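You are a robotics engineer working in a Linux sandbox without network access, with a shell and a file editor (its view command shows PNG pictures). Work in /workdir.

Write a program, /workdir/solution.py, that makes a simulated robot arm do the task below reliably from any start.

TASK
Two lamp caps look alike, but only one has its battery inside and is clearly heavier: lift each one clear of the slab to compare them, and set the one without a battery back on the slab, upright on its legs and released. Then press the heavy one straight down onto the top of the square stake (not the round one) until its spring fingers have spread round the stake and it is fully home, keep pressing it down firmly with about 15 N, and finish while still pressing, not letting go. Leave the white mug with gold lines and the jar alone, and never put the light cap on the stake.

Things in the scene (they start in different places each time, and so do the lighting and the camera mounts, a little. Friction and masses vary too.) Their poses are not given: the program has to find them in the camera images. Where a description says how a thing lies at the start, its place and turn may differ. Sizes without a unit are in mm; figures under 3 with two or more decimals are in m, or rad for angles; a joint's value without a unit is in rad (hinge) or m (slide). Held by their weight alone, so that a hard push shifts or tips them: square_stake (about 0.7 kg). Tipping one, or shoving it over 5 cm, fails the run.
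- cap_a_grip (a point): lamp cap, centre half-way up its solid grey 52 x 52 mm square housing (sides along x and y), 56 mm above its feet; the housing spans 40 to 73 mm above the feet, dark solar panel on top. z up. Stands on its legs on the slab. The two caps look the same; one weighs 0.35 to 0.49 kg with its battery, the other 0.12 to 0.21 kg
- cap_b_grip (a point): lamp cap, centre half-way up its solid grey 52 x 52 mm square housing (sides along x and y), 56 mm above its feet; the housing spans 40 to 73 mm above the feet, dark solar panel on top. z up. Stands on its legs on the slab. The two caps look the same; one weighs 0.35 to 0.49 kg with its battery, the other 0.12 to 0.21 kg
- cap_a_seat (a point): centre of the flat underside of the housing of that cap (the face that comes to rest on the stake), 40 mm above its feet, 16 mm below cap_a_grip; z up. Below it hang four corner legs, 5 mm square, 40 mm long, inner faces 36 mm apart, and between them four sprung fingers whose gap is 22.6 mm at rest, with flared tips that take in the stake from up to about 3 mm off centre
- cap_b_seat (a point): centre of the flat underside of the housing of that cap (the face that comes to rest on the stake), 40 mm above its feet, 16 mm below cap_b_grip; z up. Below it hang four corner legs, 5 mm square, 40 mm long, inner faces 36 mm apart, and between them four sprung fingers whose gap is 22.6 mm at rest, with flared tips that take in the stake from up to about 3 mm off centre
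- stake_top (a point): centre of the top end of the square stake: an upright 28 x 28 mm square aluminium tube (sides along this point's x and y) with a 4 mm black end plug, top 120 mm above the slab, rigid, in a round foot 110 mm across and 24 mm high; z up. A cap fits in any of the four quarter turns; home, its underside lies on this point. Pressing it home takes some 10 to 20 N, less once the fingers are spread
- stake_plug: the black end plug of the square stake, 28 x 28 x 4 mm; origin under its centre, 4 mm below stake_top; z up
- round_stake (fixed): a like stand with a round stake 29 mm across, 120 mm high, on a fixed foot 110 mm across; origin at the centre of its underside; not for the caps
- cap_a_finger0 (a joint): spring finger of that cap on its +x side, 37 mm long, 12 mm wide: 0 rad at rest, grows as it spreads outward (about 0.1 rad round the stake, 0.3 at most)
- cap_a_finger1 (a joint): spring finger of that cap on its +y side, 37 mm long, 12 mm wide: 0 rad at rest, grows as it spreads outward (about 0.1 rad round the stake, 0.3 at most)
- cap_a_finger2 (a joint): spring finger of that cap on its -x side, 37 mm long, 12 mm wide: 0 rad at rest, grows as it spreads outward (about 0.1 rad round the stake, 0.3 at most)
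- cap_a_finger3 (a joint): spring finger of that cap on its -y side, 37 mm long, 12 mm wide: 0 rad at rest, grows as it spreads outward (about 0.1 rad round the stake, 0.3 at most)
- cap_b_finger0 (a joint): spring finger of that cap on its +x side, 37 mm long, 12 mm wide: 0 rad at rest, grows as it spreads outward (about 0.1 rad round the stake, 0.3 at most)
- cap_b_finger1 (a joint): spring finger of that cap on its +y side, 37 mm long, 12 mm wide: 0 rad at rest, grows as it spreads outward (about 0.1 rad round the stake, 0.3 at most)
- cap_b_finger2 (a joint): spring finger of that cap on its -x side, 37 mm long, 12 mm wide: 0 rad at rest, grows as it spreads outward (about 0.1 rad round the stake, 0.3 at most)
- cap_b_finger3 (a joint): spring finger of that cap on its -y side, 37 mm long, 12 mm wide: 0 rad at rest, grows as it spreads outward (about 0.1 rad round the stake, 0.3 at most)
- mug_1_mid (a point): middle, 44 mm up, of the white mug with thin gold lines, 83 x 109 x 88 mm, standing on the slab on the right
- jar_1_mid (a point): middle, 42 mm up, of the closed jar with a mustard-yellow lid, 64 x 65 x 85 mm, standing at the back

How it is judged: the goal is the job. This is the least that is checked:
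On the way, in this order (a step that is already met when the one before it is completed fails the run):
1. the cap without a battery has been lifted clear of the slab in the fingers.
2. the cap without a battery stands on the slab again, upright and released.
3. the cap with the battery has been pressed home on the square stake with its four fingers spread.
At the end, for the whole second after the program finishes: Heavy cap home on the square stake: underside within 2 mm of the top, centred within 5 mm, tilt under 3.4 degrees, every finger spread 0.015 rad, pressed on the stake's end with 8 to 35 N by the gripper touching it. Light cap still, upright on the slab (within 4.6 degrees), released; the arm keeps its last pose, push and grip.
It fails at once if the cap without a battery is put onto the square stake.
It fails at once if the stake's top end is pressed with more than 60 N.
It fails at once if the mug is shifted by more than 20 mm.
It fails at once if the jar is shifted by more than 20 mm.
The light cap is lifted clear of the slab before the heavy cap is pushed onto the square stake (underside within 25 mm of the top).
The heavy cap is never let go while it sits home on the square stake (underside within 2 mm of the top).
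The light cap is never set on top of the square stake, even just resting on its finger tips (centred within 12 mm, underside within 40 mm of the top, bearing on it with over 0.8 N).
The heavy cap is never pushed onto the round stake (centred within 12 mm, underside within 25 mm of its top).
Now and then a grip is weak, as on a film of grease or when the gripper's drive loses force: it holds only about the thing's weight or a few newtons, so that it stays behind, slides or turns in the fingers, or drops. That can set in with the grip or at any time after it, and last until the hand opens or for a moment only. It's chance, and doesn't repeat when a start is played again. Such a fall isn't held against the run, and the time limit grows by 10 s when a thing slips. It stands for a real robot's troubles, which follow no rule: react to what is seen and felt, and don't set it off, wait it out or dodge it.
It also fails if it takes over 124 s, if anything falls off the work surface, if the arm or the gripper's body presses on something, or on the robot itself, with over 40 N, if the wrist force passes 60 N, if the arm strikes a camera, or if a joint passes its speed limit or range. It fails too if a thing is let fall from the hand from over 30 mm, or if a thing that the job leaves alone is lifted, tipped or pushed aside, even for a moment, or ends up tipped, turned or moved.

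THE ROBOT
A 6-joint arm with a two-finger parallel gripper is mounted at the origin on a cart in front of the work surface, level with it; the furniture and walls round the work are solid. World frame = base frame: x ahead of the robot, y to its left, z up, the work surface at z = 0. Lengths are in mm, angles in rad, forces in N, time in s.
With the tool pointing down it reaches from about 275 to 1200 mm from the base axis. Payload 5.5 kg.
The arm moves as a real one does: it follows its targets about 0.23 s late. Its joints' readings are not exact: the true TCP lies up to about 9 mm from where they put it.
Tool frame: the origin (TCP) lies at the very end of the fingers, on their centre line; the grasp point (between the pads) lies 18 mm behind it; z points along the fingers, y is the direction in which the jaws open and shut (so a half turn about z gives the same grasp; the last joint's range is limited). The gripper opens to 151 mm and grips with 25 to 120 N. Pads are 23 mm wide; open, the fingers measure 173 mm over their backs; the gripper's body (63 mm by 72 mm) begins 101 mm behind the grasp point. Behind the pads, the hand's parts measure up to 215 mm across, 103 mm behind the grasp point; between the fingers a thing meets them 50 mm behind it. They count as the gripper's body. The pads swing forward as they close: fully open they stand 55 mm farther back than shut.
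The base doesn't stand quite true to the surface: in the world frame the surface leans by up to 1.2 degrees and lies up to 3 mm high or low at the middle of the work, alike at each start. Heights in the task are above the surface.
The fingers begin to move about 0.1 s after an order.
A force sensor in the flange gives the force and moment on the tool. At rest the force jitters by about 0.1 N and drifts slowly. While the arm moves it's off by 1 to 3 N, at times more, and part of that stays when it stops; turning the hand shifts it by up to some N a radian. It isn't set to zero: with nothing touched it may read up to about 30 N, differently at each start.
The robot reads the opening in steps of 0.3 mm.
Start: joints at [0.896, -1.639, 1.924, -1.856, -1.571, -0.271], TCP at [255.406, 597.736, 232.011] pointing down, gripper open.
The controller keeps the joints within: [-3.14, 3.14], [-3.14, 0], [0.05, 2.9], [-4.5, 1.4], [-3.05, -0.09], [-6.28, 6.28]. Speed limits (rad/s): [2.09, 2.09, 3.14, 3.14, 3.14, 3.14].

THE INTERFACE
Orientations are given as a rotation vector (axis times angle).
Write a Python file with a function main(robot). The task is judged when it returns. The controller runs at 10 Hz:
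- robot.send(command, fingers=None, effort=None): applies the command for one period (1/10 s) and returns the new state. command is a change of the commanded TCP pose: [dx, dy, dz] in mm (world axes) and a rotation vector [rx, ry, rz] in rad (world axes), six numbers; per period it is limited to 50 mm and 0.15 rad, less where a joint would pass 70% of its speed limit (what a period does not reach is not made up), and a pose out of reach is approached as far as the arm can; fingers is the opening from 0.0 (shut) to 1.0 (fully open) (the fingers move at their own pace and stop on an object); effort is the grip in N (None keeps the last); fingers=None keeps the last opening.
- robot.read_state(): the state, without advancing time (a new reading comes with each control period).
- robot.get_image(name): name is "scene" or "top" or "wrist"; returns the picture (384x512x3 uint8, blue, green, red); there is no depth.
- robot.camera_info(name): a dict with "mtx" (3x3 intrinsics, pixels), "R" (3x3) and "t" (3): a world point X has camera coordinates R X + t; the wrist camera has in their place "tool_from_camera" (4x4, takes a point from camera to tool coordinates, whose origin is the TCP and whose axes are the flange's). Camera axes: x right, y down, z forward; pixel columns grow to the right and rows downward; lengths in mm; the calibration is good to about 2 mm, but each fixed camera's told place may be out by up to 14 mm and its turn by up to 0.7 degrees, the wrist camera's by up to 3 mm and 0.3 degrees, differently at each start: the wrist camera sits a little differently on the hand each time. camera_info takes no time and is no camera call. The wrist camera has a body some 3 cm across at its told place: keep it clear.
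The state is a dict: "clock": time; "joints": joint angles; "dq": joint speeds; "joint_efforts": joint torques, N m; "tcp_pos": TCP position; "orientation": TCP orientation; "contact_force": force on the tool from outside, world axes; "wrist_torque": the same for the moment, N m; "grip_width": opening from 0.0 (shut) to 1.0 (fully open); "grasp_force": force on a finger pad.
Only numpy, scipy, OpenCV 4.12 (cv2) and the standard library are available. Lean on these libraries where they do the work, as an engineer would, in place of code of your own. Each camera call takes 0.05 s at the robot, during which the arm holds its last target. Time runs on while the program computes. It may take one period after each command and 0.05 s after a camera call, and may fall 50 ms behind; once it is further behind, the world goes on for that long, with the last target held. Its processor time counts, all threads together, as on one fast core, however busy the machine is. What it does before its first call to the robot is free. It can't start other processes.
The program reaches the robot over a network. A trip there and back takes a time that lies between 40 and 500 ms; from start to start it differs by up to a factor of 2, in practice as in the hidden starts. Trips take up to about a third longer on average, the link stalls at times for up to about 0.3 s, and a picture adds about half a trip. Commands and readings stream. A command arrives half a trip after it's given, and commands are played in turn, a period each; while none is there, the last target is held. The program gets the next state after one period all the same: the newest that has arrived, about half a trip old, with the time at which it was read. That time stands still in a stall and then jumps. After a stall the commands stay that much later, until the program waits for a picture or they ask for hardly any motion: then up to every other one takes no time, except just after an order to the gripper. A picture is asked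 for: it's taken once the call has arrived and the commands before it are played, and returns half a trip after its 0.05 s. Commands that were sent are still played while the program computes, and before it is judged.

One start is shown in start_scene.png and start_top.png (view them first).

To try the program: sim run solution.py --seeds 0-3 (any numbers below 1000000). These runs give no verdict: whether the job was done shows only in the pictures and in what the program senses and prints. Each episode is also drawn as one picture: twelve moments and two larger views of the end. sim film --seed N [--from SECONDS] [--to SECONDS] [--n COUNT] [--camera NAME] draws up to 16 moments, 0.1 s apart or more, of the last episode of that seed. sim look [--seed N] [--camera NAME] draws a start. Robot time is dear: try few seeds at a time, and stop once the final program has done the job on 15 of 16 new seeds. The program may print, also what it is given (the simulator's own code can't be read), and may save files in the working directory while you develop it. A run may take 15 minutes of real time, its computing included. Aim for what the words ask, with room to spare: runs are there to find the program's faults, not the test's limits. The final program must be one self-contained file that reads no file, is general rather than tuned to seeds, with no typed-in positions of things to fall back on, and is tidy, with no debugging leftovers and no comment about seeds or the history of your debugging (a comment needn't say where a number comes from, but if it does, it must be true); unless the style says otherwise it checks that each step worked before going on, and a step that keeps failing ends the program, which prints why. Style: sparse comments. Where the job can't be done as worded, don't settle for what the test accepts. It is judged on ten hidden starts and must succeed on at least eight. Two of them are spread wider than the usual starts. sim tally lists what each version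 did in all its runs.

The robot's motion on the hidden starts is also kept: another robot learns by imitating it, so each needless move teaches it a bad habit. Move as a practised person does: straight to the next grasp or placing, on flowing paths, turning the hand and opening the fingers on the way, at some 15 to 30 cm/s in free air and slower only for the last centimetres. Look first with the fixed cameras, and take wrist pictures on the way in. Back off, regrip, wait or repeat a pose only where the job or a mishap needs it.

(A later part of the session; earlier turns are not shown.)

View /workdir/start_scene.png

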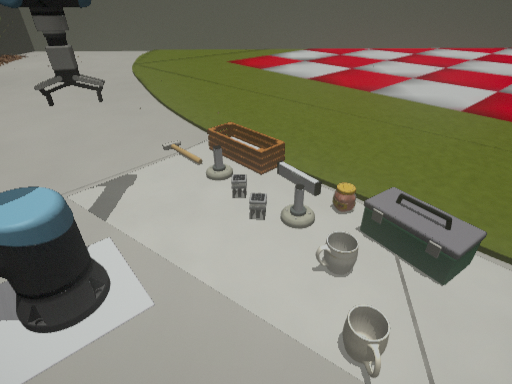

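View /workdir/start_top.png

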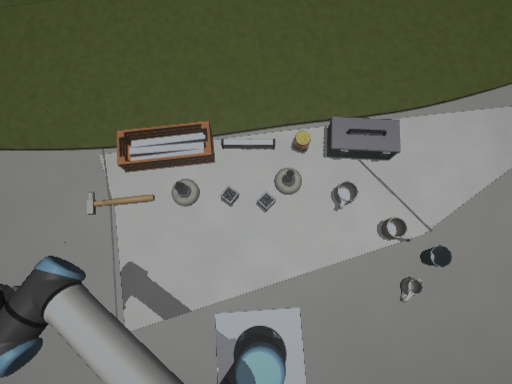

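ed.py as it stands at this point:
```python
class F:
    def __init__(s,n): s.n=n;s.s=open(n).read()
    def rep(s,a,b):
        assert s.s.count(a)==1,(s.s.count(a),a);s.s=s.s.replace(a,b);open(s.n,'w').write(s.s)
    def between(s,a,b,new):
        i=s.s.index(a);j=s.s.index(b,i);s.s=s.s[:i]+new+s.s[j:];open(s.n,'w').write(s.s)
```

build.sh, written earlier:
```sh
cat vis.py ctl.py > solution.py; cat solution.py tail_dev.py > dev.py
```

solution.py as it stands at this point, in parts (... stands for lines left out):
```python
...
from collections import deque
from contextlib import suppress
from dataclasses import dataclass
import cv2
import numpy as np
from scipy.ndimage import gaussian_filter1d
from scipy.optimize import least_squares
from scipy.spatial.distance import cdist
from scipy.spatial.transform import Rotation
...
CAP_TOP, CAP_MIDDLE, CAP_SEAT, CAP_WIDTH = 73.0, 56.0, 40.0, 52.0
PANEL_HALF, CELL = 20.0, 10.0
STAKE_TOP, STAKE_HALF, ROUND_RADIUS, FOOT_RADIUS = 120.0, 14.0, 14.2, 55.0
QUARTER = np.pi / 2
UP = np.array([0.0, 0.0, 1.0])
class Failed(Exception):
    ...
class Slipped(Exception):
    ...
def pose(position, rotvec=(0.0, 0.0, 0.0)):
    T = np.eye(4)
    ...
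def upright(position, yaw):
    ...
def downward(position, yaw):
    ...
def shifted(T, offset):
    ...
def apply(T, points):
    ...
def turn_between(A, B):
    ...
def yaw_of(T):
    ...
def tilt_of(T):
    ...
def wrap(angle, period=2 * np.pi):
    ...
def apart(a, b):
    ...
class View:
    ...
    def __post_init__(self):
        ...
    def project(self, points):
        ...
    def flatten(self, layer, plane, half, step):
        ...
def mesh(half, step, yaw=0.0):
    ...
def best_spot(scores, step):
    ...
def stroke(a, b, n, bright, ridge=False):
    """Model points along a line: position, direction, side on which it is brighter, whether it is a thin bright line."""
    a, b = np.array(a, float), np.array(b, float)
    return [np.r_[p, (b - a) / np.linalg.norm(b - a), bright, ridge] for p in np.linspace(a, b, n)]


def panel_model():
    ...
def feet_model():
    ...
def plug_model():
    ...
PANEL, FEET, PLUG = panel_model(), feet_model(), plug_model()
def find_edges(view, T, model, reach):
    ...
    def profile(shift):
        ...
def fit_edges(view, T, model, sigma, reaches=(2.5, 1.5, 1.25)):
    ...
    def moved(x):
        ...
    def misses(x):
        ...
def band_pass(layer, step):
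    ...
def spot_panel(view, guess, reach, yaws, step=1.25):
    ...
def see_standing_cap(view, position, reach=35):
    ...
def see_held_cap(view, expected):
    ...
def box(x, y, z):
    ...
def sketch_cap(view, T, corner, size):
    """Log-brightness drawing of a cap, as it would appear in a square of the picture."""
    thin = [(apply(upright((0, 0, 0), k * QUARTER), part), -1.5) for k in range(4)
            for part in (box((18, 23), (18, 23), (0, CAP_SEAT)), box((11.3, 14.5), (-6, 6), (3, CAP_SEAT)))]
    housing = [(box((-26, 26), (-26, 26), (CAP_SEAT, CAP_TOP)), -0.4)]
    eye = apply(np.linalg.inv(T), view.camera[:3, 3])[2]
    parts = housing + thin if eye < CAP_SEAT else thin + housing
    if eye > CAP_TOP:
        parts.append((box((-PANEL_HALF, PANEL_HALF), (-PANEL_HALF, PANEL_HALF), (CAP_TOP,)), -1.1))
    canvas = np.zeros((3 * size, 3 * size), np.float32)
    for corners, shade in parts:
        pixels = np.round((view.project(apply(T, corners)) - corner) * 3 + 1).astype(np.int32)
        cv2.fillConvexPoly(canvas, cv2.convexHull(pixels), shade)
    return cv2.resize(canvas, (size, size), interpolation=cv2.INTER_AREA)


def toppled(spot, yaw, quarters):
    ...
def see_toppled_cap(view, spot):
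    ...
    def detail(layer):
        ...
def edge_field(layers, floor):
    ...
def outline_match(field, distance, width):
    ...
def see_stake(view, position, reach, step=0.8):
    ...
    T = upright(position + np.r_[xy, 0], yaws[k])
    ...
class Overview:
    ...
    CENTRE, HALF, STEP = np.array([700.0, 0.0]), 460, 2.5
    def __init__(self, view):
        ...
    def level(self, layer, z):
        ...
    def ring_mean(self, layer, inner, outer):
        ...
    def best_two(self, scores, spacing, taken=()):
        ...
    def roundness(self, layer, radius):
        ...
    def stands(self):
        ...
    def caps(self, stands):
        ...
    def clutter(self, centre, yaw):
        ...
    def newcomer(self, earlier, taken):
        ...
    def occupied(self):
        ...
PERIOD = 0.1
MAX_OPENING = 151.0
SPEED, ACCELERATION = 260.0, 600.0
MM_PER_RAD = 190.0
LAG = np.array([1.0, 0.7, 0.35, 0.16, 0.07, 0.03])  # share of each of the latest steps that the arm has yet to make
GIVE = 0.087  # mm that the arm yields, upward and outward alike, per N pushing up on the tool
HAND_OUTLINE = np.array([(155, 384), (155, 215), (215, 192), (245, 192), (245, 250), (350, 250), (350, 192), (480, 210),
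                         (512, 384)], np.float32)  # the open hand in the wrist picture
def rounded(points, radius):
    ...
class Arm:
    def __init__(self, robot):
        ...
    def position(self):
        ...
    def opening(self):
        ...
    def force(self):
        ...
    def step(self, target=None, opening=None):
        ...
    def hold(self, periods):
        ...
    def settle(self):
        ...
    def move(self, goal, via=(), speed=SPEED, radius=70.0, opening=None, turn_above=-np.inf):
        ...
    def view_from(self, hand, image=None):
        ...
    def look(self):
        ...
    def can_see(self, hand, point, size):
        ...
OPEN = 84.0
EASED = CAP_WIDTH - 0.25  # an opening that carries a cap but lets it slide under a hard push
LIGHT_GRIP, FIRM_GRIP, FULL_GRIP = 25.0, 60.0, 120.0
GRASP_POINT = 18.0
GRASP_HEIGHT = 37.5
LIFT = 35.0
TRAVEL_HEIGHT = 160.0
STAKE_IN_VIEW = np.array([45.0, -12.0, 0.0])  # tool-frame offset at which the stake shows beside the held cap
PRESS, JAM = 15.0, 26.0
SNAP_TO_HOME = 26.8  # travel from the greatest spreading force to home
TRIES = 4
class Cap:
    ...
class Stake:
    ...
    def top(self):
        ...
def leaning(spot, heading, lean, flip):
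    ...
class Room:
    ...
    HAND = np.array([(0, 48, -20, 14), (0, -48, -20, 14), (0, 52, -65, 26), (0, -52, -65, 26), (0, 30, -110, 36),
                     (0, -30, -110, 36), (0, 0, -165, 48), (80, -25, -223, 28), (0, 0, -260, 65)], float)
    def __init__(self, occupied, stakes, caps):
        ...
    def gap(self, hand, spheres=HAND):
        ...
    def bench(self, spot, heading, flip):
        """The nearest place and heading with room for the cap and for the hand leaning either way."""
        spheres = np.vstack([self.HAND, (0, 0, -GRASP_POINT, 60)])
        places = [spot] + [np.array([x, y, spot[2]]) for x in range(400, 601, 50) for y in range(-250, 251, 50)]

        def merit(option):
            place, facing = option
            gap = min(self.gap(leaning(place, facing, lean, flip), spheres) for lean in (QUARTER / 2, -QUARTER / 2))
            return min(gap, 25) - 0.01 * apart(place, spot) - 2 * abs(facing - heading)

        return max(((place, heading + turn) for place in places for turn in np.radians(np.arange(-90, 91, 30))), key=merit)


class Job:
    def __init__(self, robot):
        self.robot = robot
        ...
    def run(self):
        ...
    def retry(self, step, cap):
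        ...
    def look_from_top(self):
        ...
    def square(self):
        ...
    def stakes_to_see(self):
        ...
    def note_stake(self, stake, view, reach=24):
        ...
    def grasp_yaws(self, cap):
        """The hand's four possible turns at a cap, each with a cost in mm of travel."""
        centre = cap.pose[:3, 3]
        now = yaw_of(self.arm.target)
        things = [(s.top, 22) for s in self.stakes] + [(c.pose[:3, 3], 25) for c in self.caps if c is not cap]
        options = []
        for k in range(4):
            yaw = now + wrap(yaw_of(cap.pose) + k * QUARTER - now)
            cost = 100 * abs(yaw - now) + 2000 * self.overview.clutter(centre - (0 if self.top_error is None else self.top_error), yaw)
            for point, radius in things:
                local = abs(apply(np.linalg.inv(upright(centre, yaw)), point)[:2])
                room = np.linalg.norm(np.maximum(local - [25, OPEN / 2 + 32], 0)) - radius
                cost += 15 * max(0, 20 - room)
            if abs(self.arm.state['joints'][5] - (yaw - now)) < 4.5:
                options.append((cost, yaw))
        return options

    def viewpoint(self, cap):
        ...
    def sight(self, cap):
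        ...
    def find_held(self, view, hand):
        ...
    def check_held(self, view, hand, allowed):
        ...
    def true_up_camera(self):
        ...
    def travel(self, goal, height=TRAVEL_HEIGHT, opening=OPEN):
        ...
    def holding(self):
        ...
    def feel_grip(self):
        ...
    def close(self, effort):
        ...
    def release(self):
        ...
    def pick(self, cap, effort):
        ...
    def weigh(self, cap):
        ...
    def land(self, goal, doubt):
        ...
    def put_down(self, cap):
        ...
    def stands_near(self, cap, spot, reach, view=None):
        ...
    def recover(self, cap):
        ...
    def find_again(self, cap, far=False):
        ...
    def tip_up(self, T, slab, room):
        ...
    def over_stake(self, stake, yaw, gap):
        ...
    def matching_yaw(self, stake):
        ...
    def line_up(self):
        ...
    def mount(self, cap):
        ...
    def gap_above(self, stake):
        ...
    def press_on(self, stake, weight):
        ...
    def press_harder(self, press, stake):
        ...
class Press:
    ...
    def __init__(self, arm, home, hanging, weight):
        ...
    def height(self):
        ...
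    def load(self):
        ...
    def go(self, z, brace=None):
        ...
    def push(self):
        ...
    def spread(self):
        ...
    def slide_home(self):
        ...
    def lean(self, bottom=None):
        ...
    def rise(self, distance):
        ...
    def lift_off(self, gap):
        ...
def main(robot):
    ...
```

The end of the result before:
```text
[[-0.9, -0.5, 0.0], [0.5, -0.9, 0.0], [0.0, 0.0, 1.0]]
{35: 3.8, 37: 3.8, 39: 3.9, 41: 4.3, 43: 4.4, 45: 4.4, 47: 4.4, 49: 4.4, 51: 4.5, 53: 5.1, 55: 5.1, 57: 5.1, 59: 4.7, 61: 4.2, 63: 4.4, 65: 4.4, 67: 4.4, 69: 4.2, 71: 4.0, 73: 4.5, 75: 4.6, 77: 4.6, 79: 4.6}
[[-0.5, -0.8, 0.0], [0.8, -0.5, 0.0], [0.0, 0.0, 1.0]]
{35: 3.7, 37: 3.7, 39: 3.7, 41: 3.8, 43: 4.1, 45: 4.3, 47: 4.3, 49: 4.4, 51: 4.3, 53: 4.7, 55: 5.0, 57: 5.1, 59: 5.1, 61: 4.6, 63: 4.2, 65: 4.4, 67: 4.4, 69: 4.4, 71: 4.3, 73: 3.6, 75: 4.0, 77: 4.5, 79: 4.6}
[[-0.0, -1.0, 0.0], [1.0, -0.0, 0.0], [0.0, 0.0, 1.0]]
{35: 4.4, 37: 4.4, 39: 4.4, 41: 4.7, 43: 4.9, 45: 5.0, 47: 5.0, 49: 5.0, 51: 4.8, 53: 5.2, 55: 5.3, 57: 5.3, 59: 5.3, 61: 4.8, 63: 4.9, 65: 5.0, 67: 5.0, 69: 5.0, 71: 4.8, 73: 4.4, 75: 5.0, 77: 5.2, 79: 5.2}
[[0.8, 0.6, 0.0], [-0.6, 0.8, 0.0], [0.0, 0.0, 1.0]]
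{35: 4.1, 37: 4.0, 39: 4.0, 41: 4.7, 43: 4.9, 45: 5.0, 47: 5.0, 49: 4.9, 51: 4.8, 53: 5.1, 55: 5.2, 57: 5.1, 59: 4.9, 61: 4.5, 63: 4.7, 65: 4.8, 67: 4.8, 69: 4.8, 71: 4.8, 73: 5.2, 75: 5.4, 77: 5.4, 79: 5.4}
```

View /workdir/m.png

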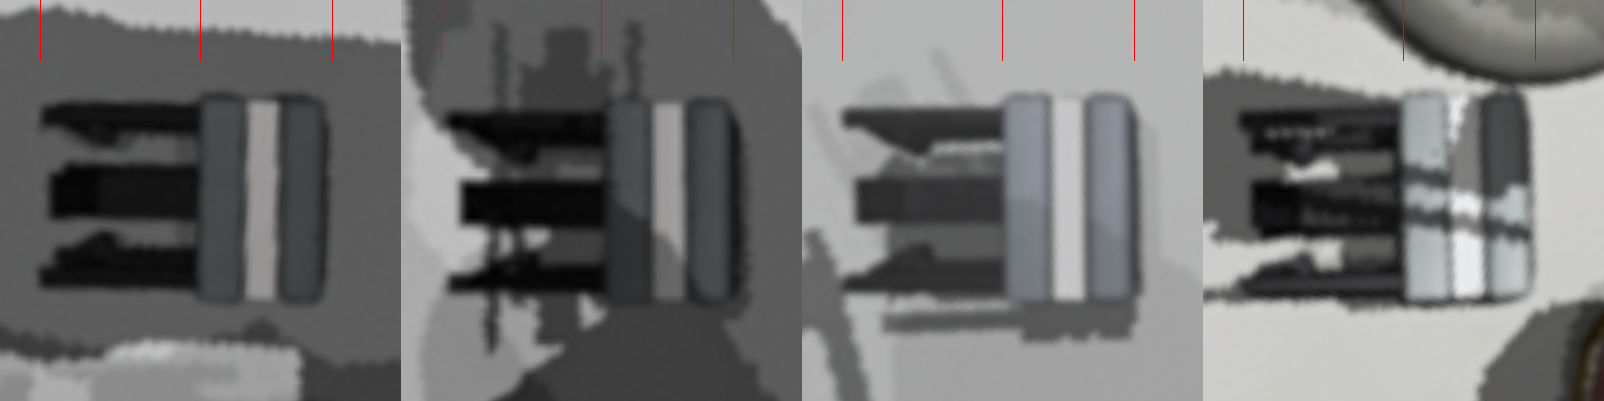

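```bash
cd /workdir && python - <<'E'
from ed import F
f=F('vis.py')
f.between("    thin = [(apply(upright","    canvas = np.zeros(",'''    sides = [upright((0, 0, 0), k * QUARTER) for k in range(4)]
    eye = apply(np.linalg.inv(T), view.camera[:3, 3])
    thin = [(apply(side, part), -1.5) for side in sides
            for part in (box((18, 23), (18, 23), (0, CAP_SEAT)), box((11.3, 14.5), (-6, 6), (3, CAP_SEAT)))]
    housing = [(box((-26, 26), (-26, 26), (CAP_SEAT, CAP_TOP - 2)), -0.3)]
    housing += [(apply(side, box((26,), (-26, 26), (52, 60))), 0.3) for side in sides if eye @ side[:3, 0] > 26]
    parts = housing + thin if eye[2] < CAP_SEAT else thin + housing
    if eye[2] > CAP_TOP:
        parts.append((box((-PANEL_HALF, PANEL_HALF), (-PANEL_HALF, PANEL_HALF), (CAP_TOP,)), -1.1))
''')
f.rep('"""Log-brightness drawing of a cap, as it would appear in a square of the picture."""','"""Log-brightness drawing of a cap (legs, spring fingers, housing, bright band, panel) in a square of the picture."""'.replace(' in a square of the picture',' as the camera sees it'))
E
sh build.sh; grep -n -A24 "^def sketch_cap" solution.py
cat > tp2.py <<'E'
import pickle,sys,numpy as np, solution as S
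from solution import *
bs=S.best_spot
def b(sc,step):
    m=sc.reshape(len(sc),-1).max(1)
    if len(m)>40:
        k=m.argmax(); far=[j for j in range(len(m)) if j>=45 or k>=45 or abs(wrap((j-k)*8,360))>30]; print('   best %.2f other %.2f'%(m[k],m[far].max()),end='')
    else: print('  final %.2f'%m.max())
    return bs(sc,step)
S.best_spot=b
exec(open('tp.py').read())
E
python tp2.py 251873 44502 546956 866694 827740 | head -14
```

View /workdir/m.png

```text
237:def sketch_cap(view, T, corner, size):
238-    """Log-brightness drawing of a cap (legs, spring fingers, housing, bright band, panel) as the camera sees it."""
239-    sides = [upright((0, 0, 0), k * QUARTER) for k in range(4)]
240-    eye = apply(np.linalg.inv(T), view.camera[:3, 3])
241-    thin = [(apply(side, part), -1.5) for side in sides
242-            for part in (box((18, 23), (18, 23), (0, CAP_SEAT)), box((11.3, 14.5), (-6, 6), (3, CAP_SEAT)))]
243-    housing = [(box((-26, 26), (-26, 26), (CAP_SEAT, CAP_TOP - 2)), -0.3)]
244-    housing += [(apply(side, box((26,), (-26, 26), (52, 60))), 0.3) for side in sides if eye @ side[:3, 0] > 26]
245-    parts = housing + thin if eye[2] < CAP_SEAT else thin + housing
246-    if eye[2] > CAP_TOP:
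247-        parts.append((box((-PANEL_HALF, PANEL_HALF), (-PANEL_HALF, PANEL_HALF), (CAP_TOP,)), -1.1))
248-    canvas = np.zeros((3 * size, 3 * size), np.float32)
249-    for corners, shade in parts:
250-        pixels = np.round((view.project(apply(T, corners)) - corner) * 3 + 1).astype(np.int32)
251-        cv2.fillConvexPoly(canvas, cv2.convexHull(pixels), shade)
252-    return cv2.resize(canvas, (size, size), interpolation=cv2.INTER_AREA)
253-
254-
255-def toppled(spot, yaw, quarters):
256-    """Pose of a cap with its housing over a spot, tipped by one or two quarter turns toward the direction `yaw`."""
257-    rest = CAP_WIDTH / 2 if quarters == 1 else CAP_TOP - CAP_MIDDLE
258-    return upright(spot + rest * UP, yaw) @ pose((0, 0, 0), (0, quarters * QUARTER, 0)) @ pose(-CAP_MIDDLE * UP)
259-
260-
261-def see_toppled_cap(view, spot):
   best 0.69 other 0.50  final 0.70
251873 [409.1  43.6   4. ] (array([383.5,  57.1,  30. ]), array([-0.9,  0.5,  0. ]))
   best 0.72 other 0.28  final 0.73
251873 [400. 150.   4.] (array([401.9, 147. ,  30. ]), array([-0.5,  0.8,  0. ]))
   best 0.53 other 0.48  final 0.53
44502 [564.1 189.3   3.5] (array([532.3, 188.5,  29.5]), array([-1. ,  0.1,  0. ]))
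   best 0.66 other 0.33  final 0.71
546956 [ 647.1 -227.2    3.7] (array([ 648.9, -216.5,   29.7]), array([-0.,  1.,  0.]))
   best 0.49 other 0.25  final 0.51
866694 [ 697.1 -188.     4.6] (array([ 699.7, -200.8,   30.6]), array([ 0.8, -0.6,  0. ]))
   best 0.23 other 0.23  final 0.20
827740 [414.2 199.5   2.9] None
   best 0.21 other 0.20  final 0.15
827740 [641.3  13.5   2.9] None
```

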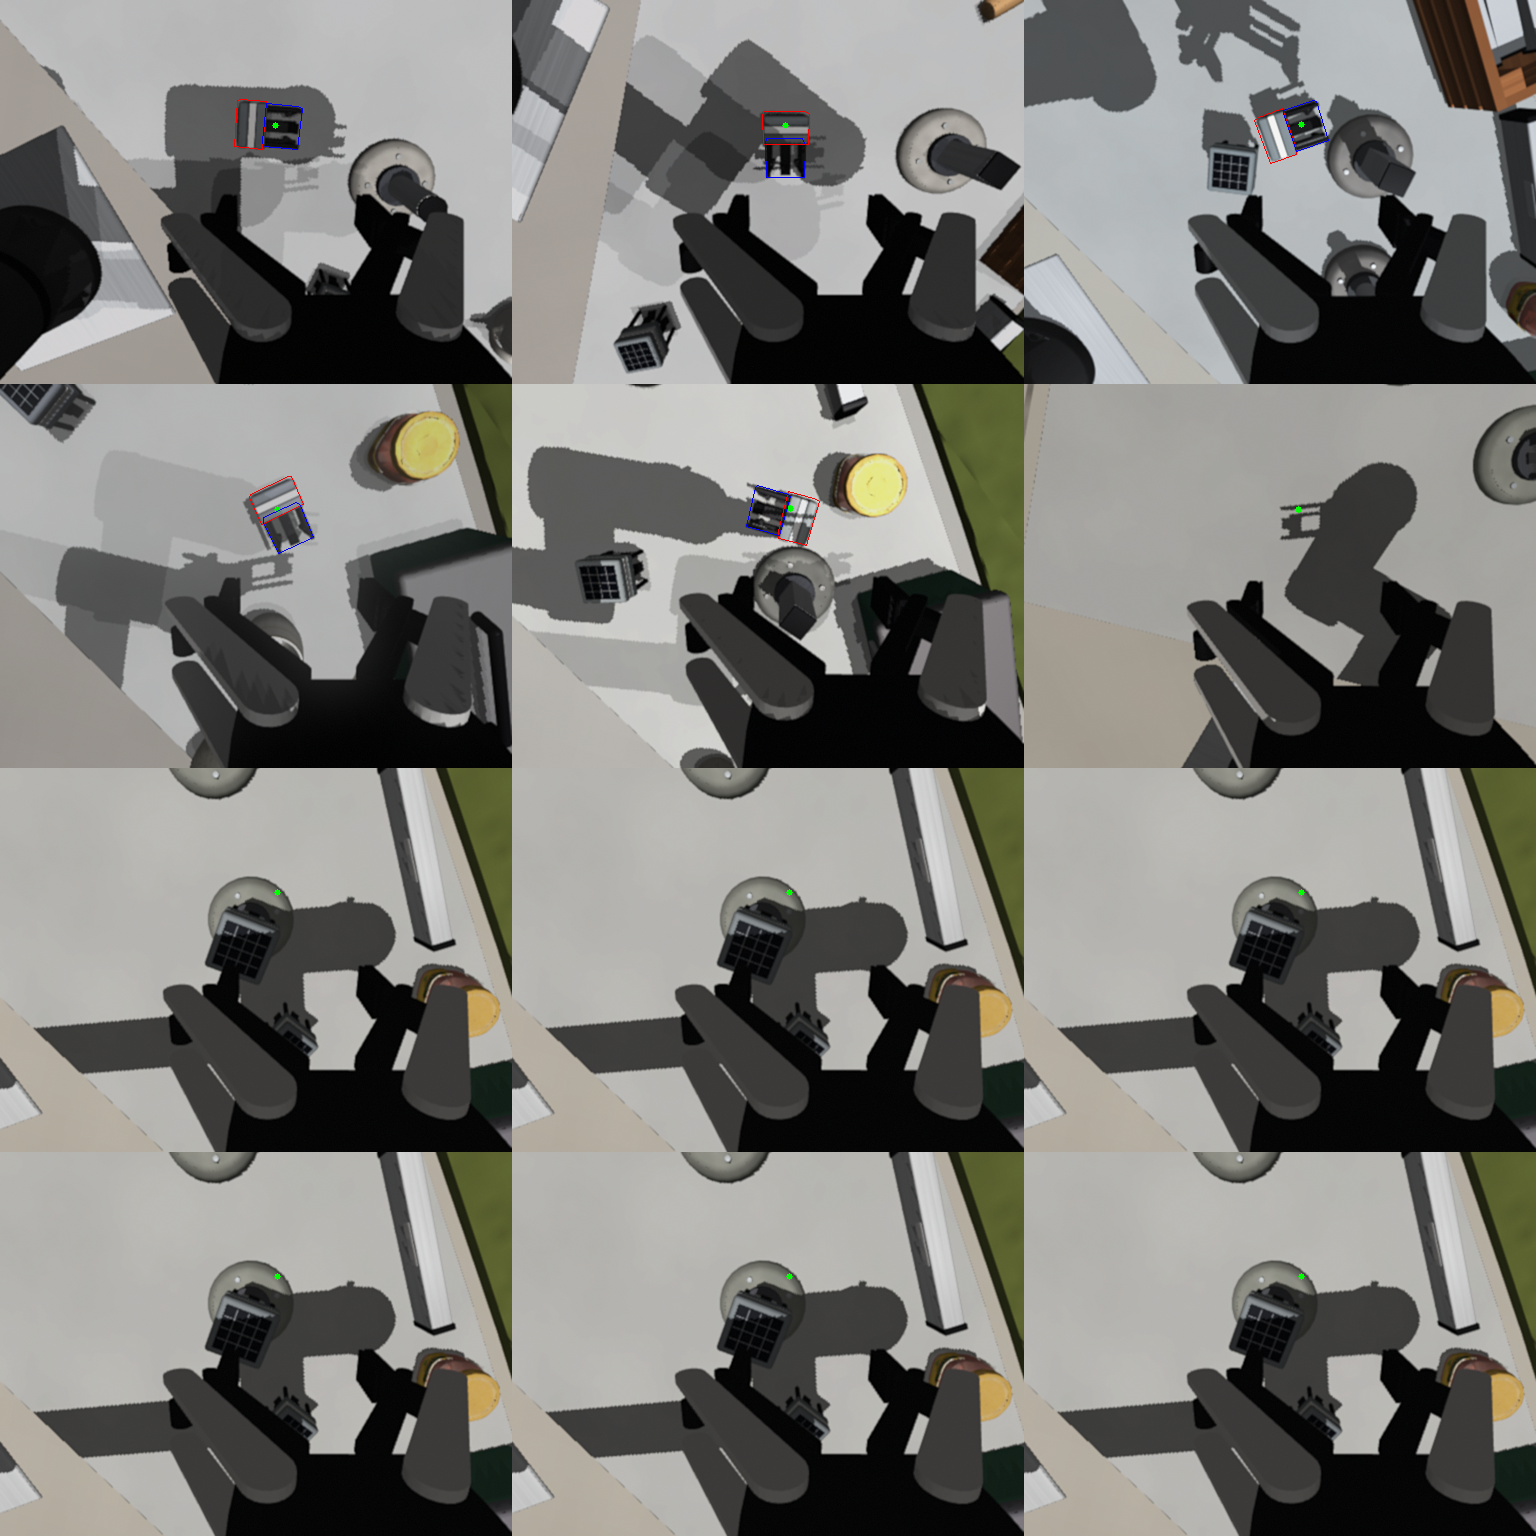

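```bash
cd /workdir && python - <<'E'
from ed import F
f=F('vis.py')
f.rep('"""Model points along a line: position, direction, side on which it is brighter, whether it is a thin bright line."""','"""Model points along a line: position, direction, brighter side, whether it is a thin bright line."""')
f=F('ctl.py')
f.rep("        return max(((place, heading + turn) for place in places for turn in np.radians(np.arange(-90, 91, 30))), key=merit)",
"        turns = np.radians(np.arange(-90, 91, 30))\n        return max(((place, heading + turn) for place in places for turn in turns), key=merit)")
f.rep("        options = []\n        for k in range(4):\n            yaw = now","        from_top = centre if self.top_error is None else centre - self.top_error\n        options = []\n        for k in range(4):\n            yaw = now")
f.rep("clutter(centre - (0 if self.top_error is None else self.top_error), yaw)","clutter(from_top, yaw)")
E
sh build.sh; awk 'length>120{print FILENAME": "FNR": "length}' solution.py; cat dev.py exp_drop.py > e2.py; sim run e2.py --seeds 30
```

```text
seed 30: ran (63.73 s, 0.78 s of it while the program computed)
  peaks (forces smoothed over 0.04 s; joint_speed as a share of its limit): {'wrist_N': 20.81, 'joint_speed': 0.48}
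  printed:
    weights: 1.7 N and 4.7 N
    DROP
    slip: the fingers do not have the cap
    slip: the grip has lost its force
    lean True push 15.4 height 1.6 bottom 1.8734284495391123 side [-2.356 -0.955]
    the heavy cap is home and held down
    key 44502
seed 30 drawn, picture: /workdir/pics/film_37_30.png
1 run
```

View /workdir/pics/film_37_30.png

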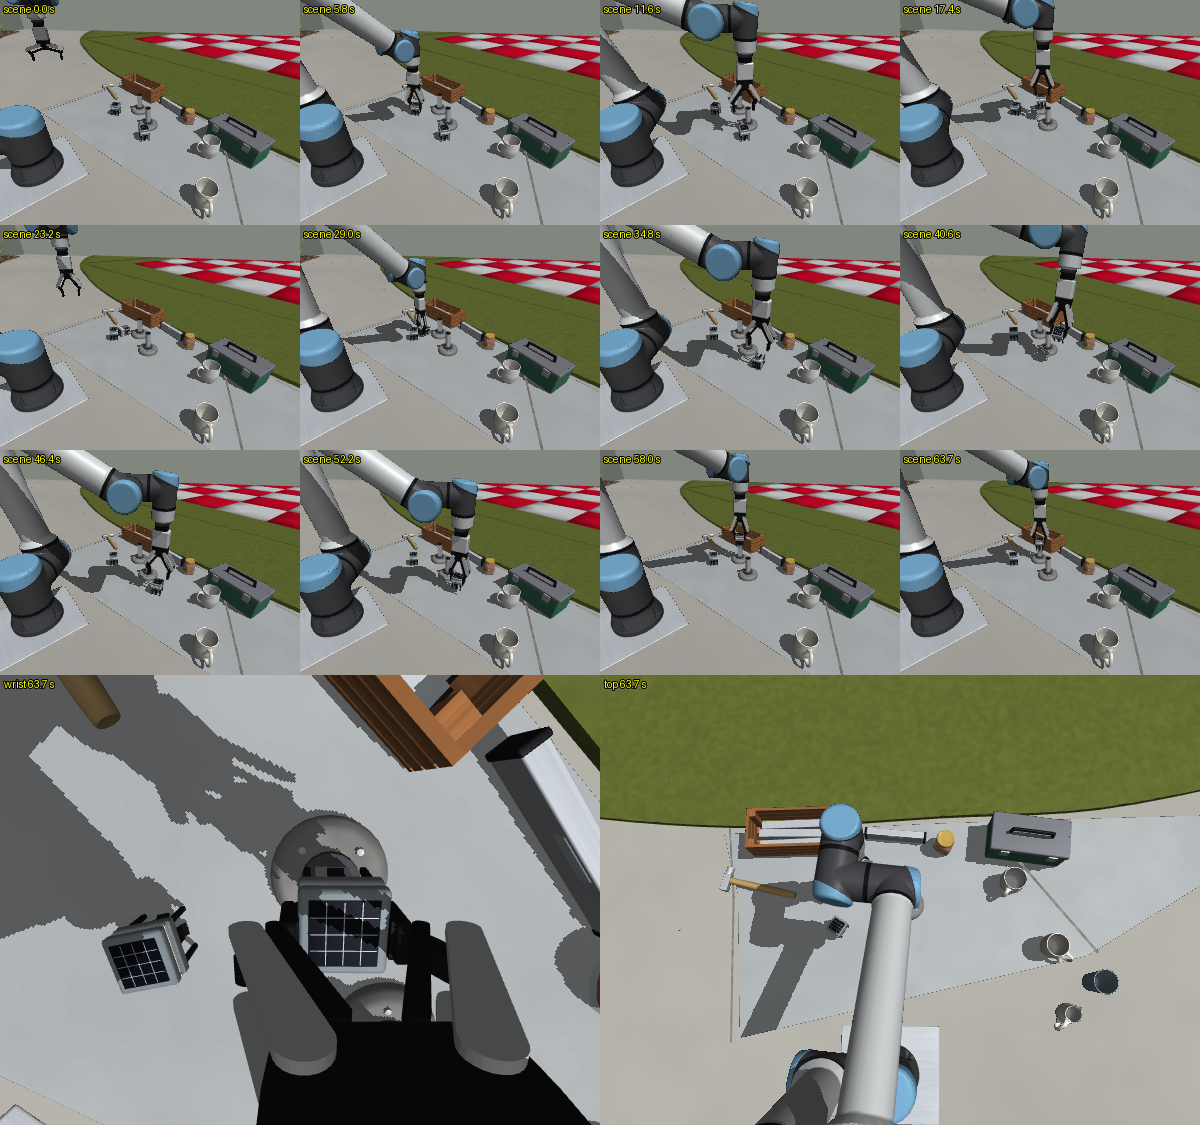

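```bash
cd /workdir && md5sum solution.py && sim run solution.py --seeds 200-207
```

```text
056d6fdb112a6ab96f2ba947386bcc60  solution.py
seed 200: ran (27.78 s, 0.08 s of it while the program computed)
  peaks (forces smoothed over 0.04 s; joint_speed as a share of its limit): {'wrist_N': 16.88, 'joint_speed': 0.23}
  printed:
    weights: 1.7 N and 4.4 N
    the heavy cap is home and held down
seed 201: ran (31.75 s, 0.07 s of it while the program computed)
  peaks (forces smoothed over 0.04 s; joint_speed as a share of its limit): {'wrist_N': 13.76, 'joint_speed': 0.28}
  printed:
    weights: 1.6 N and 4.8 N
    the heavy cap is home and held down
seed 202: ran (30.15 s)
  peaks (forces smoothed over 0.04 s; joint_speed as a share of its limit): {'wrist_N': 14.19, 'joint_speed': 0.38}
  printed:
    weights: 2.0 N and 4.2 N
    the heavy cap is home and held down
seed 203: ran (25.09 s, 0.07 s of it while the program computed)
  peaks (forces smoothed over 0.04 s; joint_speed as a share of its limit): {'wrist_N': 14.11, 'joint_speed': 0.32}
  printed:
    weights: 1.8 N and 4.2 N
    the heavy cap is home and held down
seed 204: ran (32.06 s)
  peaks (forces smoothed over 0.04 s; joint_speed as a share of its limit): {'wrist_N': 15.09, 'joint_speed': 0.32}
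  printed:
    slip: the cap has slid down in the fingers
    weights: 2.2 N and 4.7 N
    the heavy cap is home and held down
seed 205: ran (27.9 s, 0.05 s of it while the program computed)
  peaks (forces smoothed over 0.04 s; joint_speed as a share of its limit): {'wrist_N': 14.56, 'joint_speed': 0.23}
  printed:
    weights: 2.3 N and 4.6 N
    the heavy cap is home and held down
seed 206: ran (28.11 s, 0.05 s of it while the program computed)
  peaks (forces smoothed over 0.04 s; joint_speed as a share of its limit): {'wrist_N': 16.44, 'joint_speed': 0.28}
  printed:
    weights: 2.2 N and 5.1 N
    the heavy cap is home and held down
seed 207: ran (30.68 s, 0.06 s of it while the program computed)
  peaks (forces smoothed over 0.04 s; joint_speed as a share of its limit): {'wrist_N': 14.56, 'joint_speed': 0.26}
  printed:
    slip: the grip has lost its force
    weights: 1.7 N and 5.0 N
    the heavy cap is home and held down
seed 200 drawn, picture: /workdir/pics/film_45_200.png
seed 201 drawn, picture: /workdir/pics/film_45_201.png
seed 202 drawn, picture: /workdir/pics/film_45_202.png
seed 203 drawn, picture: /workdir/pics/film_45_203.png
seed 204 drawn, picture: /workdir/pics/film_45_204.png
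seed 205 drawn, picture: /workdir/pics/film_45_205.png
seed 206 drawn, picture: /workdir/pics/film_45_206.png
seed 207 drawn, picture: /workdir/pics/film_45_207.png
8 run
```

```bash
cd /workdir && sim run solution.py --seeds 208-215; python - <<'E'
import cv2,glob,numpy as np
for name,rng in (('m.png',range(200,208)),('m2.png',range(208,216))):
    L=[]
    for s in rng:
        im=cv2.imread(sorted(glob.glob('pics/film_*_%d.png'%s))[-1])
        a=cv2.resize(im[675:,:600],(480,360)); b=cv2.resize(im[450+20:675-25,900+50:1200-10],(480,360),interpolation=cv2.INTER_CUBIC)
        cv2.putText(a,str(s),(5,40),0,1,(0,0,255),2); L.append(np.hstack([a,b]))
    cv2.imwrite(name,np.vstack([np.hstack(L[i:i+2]) for i in range(0,8,2)]))
E
```

View /workdir/m.png

View /workdir/m2.png

```text
seed 208: ran (30.01 s, 0.07 s of it while the program computed)
  peaks (forces smoothed over 0.04 s; joint_speed as a share of its limit): {'wrist_N': 14.13, 'joint_speed': 0.28}
  printed:
    weights: 1.7 N and 4.5 N
    the heavy cap is home and held down
seed 209: ran (34.51 s, 0.05 s of it while the program computed)
  peaks (forces smoothed over 0.04 s; joint_speed as a share of its limit): {'wrist_N': 13.62, 'joint_speed': 0.26}
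  printed:
    weights: 4.6 N and 2.0 N
    the heavy cap is home and held down
seed 210: ran (32.08 s, 0.05 s of it while the program computed)
  peaks (forces smoothed over 0.04 s; joint_speed as a share of its limit): {'wrist_N': 13.75, 'joint_speed': 0.32}
  printed:
    weights: 4.9 N and 2.1 N
    the heavy cap is home and held down
seed 211: ran (32.05 s, 0.06 s of it while the program computed)
  peaks (forces smoothed over 0.04 s; joint_speed as a share of its limit): {'wrist_N': 14.54, 'joint_speed': 0.24}
  printed:
    slip: the grip has lost its force
    weights: 1.5 N and 4.8 N
    the heavy cap is home and held down
seed 212: ran (32.94 s, 0.05 s of it while the program computed)
  peaks (forces smoothed over 0.04 s; joint_speed as a share of its limit): {'wrist_N': 14.46, 'joint_speed': 0.27}
  printed:
    weights: 4.5 N and 1.7 N
    the heavy cap is home and held down
seed 213: ran (35.64 s)
  peaks (forces smoothed over 0.04 s; joint_speed as a share of its limit): {'wrist_N': 16.58, 'joint_speed': 0.26}
  printed:
    weights: 4.4 N and 1.8 N
    the heavy cap is home and held down
seed 214: ran (29.52 s, 0.1 s of it while the program computed)
  peaks (forces smoothed over 0.04 s; joint_speed as a share of its limit): {'wrist_N': 16.46, 'joint_speed': 0.22}
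  printed:
    slip: the grip has lost its force
    weights: 1.1 N and 4.1 N
    the heavy cap is home and held down
seed 215: ran (27.6 s, 0.05 s of it while the program computed)
  peaks (forces smoothed over 0.04 s; joint_speed as a share of its limit): {'wrist_N': 15.05, 'joint_speed': 0.25}
  printed:
    weights: 1.7 N and 4.4 N
    the heavy cap is home and held down
seed 208 drawn, picture: /workdir/pics/film_53_208.png
seed 209 drawn, picture: /workdir/pics/film_53_209.png
seed 210 drawn, picture: /workdir/pics/film_53_210.png
seed 211 drawn, picture: /workdir/pics/film_53_211.png
seed 212 drawn, picture: /workdir/pics/film_53_212.png
seed 213 drawn, picture: /workdir/pics/film_53_213.png
seed 214 drawn, picture: /workdir/pics/film_53_214.png
seed 215 drawn, picture: /workdir/pics/film_53_215.png
8 run
```

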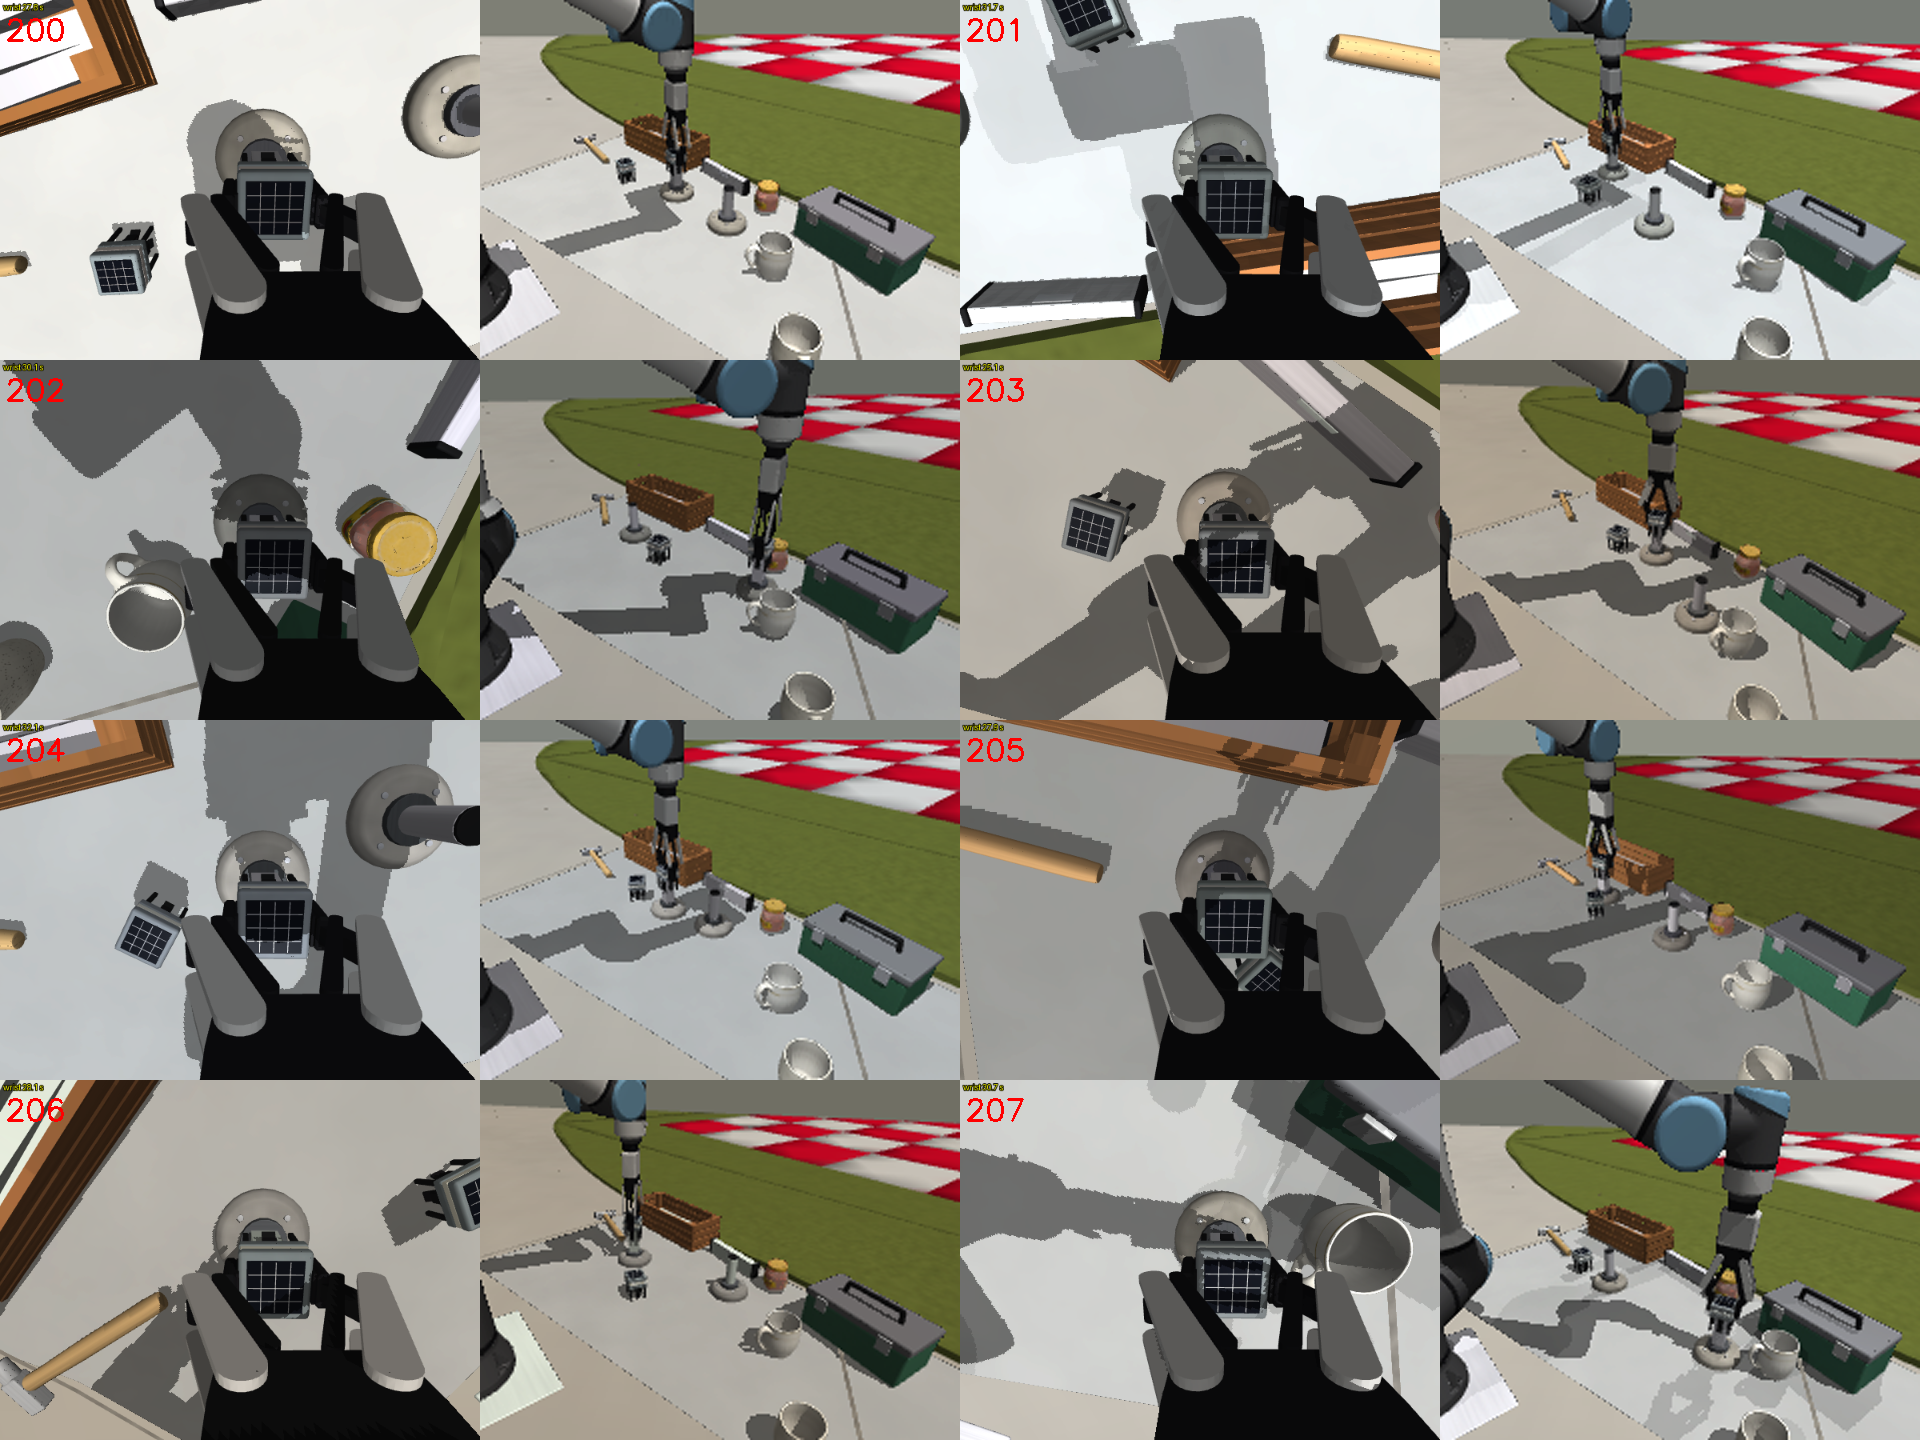

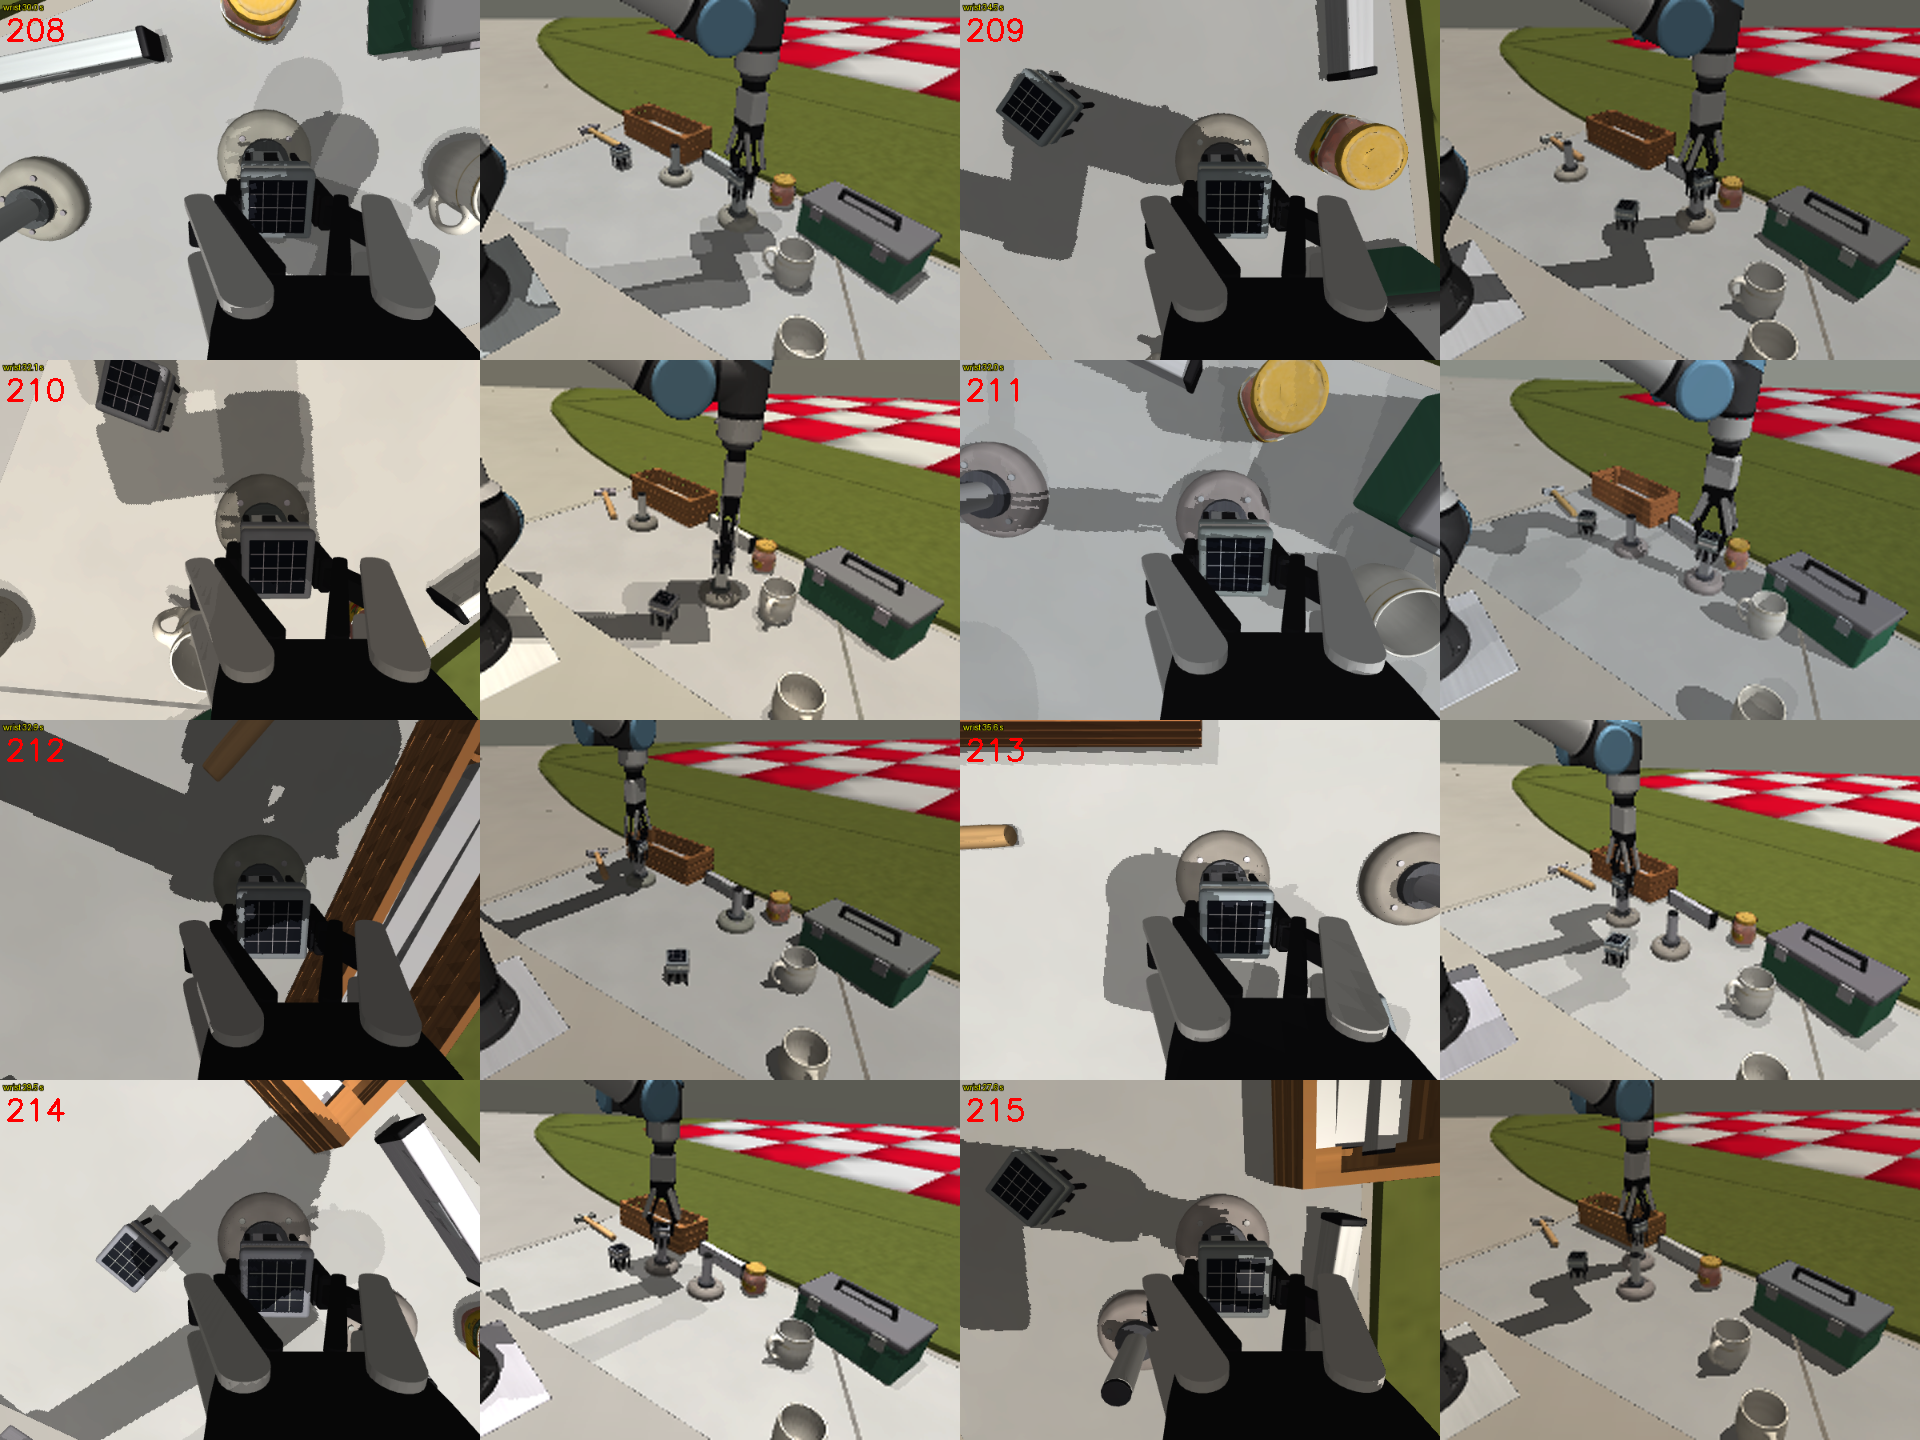

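```bash
cd /workdir && sim tally | tail -6; md5sum solution.py; grep -n "print(\|open(\|seed" solution.py
```

```text
version 13, e5.py: 1 runs, on seeds 19; peak wrist force 17 N, highest fall 0 mm, largest shift of a thing to be left alone 0 mm
version 14, e3.py: 1 runs, on seeds 20; peak wrist force 20 N, highest fall 0 mm, largest shift of a thing to be left alone 0 mm
version 15, dev.py: 8 runs, on seeds 100-107; peak wrist force 16 N, highest fall 0 mm, largest shift of a thing to be left alone 0 mm
version 16, e2.py: 2 runs, on seeds 30-31; peak wrist force 12 N, highest fall 71 mm, largest shift of a thing to be left alone 0 mm
version 17, e2.py: 1 runs, on seeds 30; peak wrist force 21 N, highest fall 71 mm, largest shift of a thing to be left alone 0 mm
version 18, solution.py as it stands: 16 runs, on seeds 200-215; peak wrist force 17 N, highest fall 0 mm, largest shift of a thing to be left alone 0 mm
056d6fdb112a6ab96f2ba947386bcc60  solution.py
602:            print('weights: {:.1f} N and {:.1f} N'.format(*weights))
619:                print(f'slip: {why}')
890:                print(f'slip: {why}')
968:                print('the heavy cap is home and held down')
970:            print('the cap is stuck above the stake; lining up again')
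1001:            print('slip: the fingers slide on the cap while it rests on the stake')
1013:        print('slip: the push does not hold; gripping harder')
1119:        print(f'Stopped: {why}')
```

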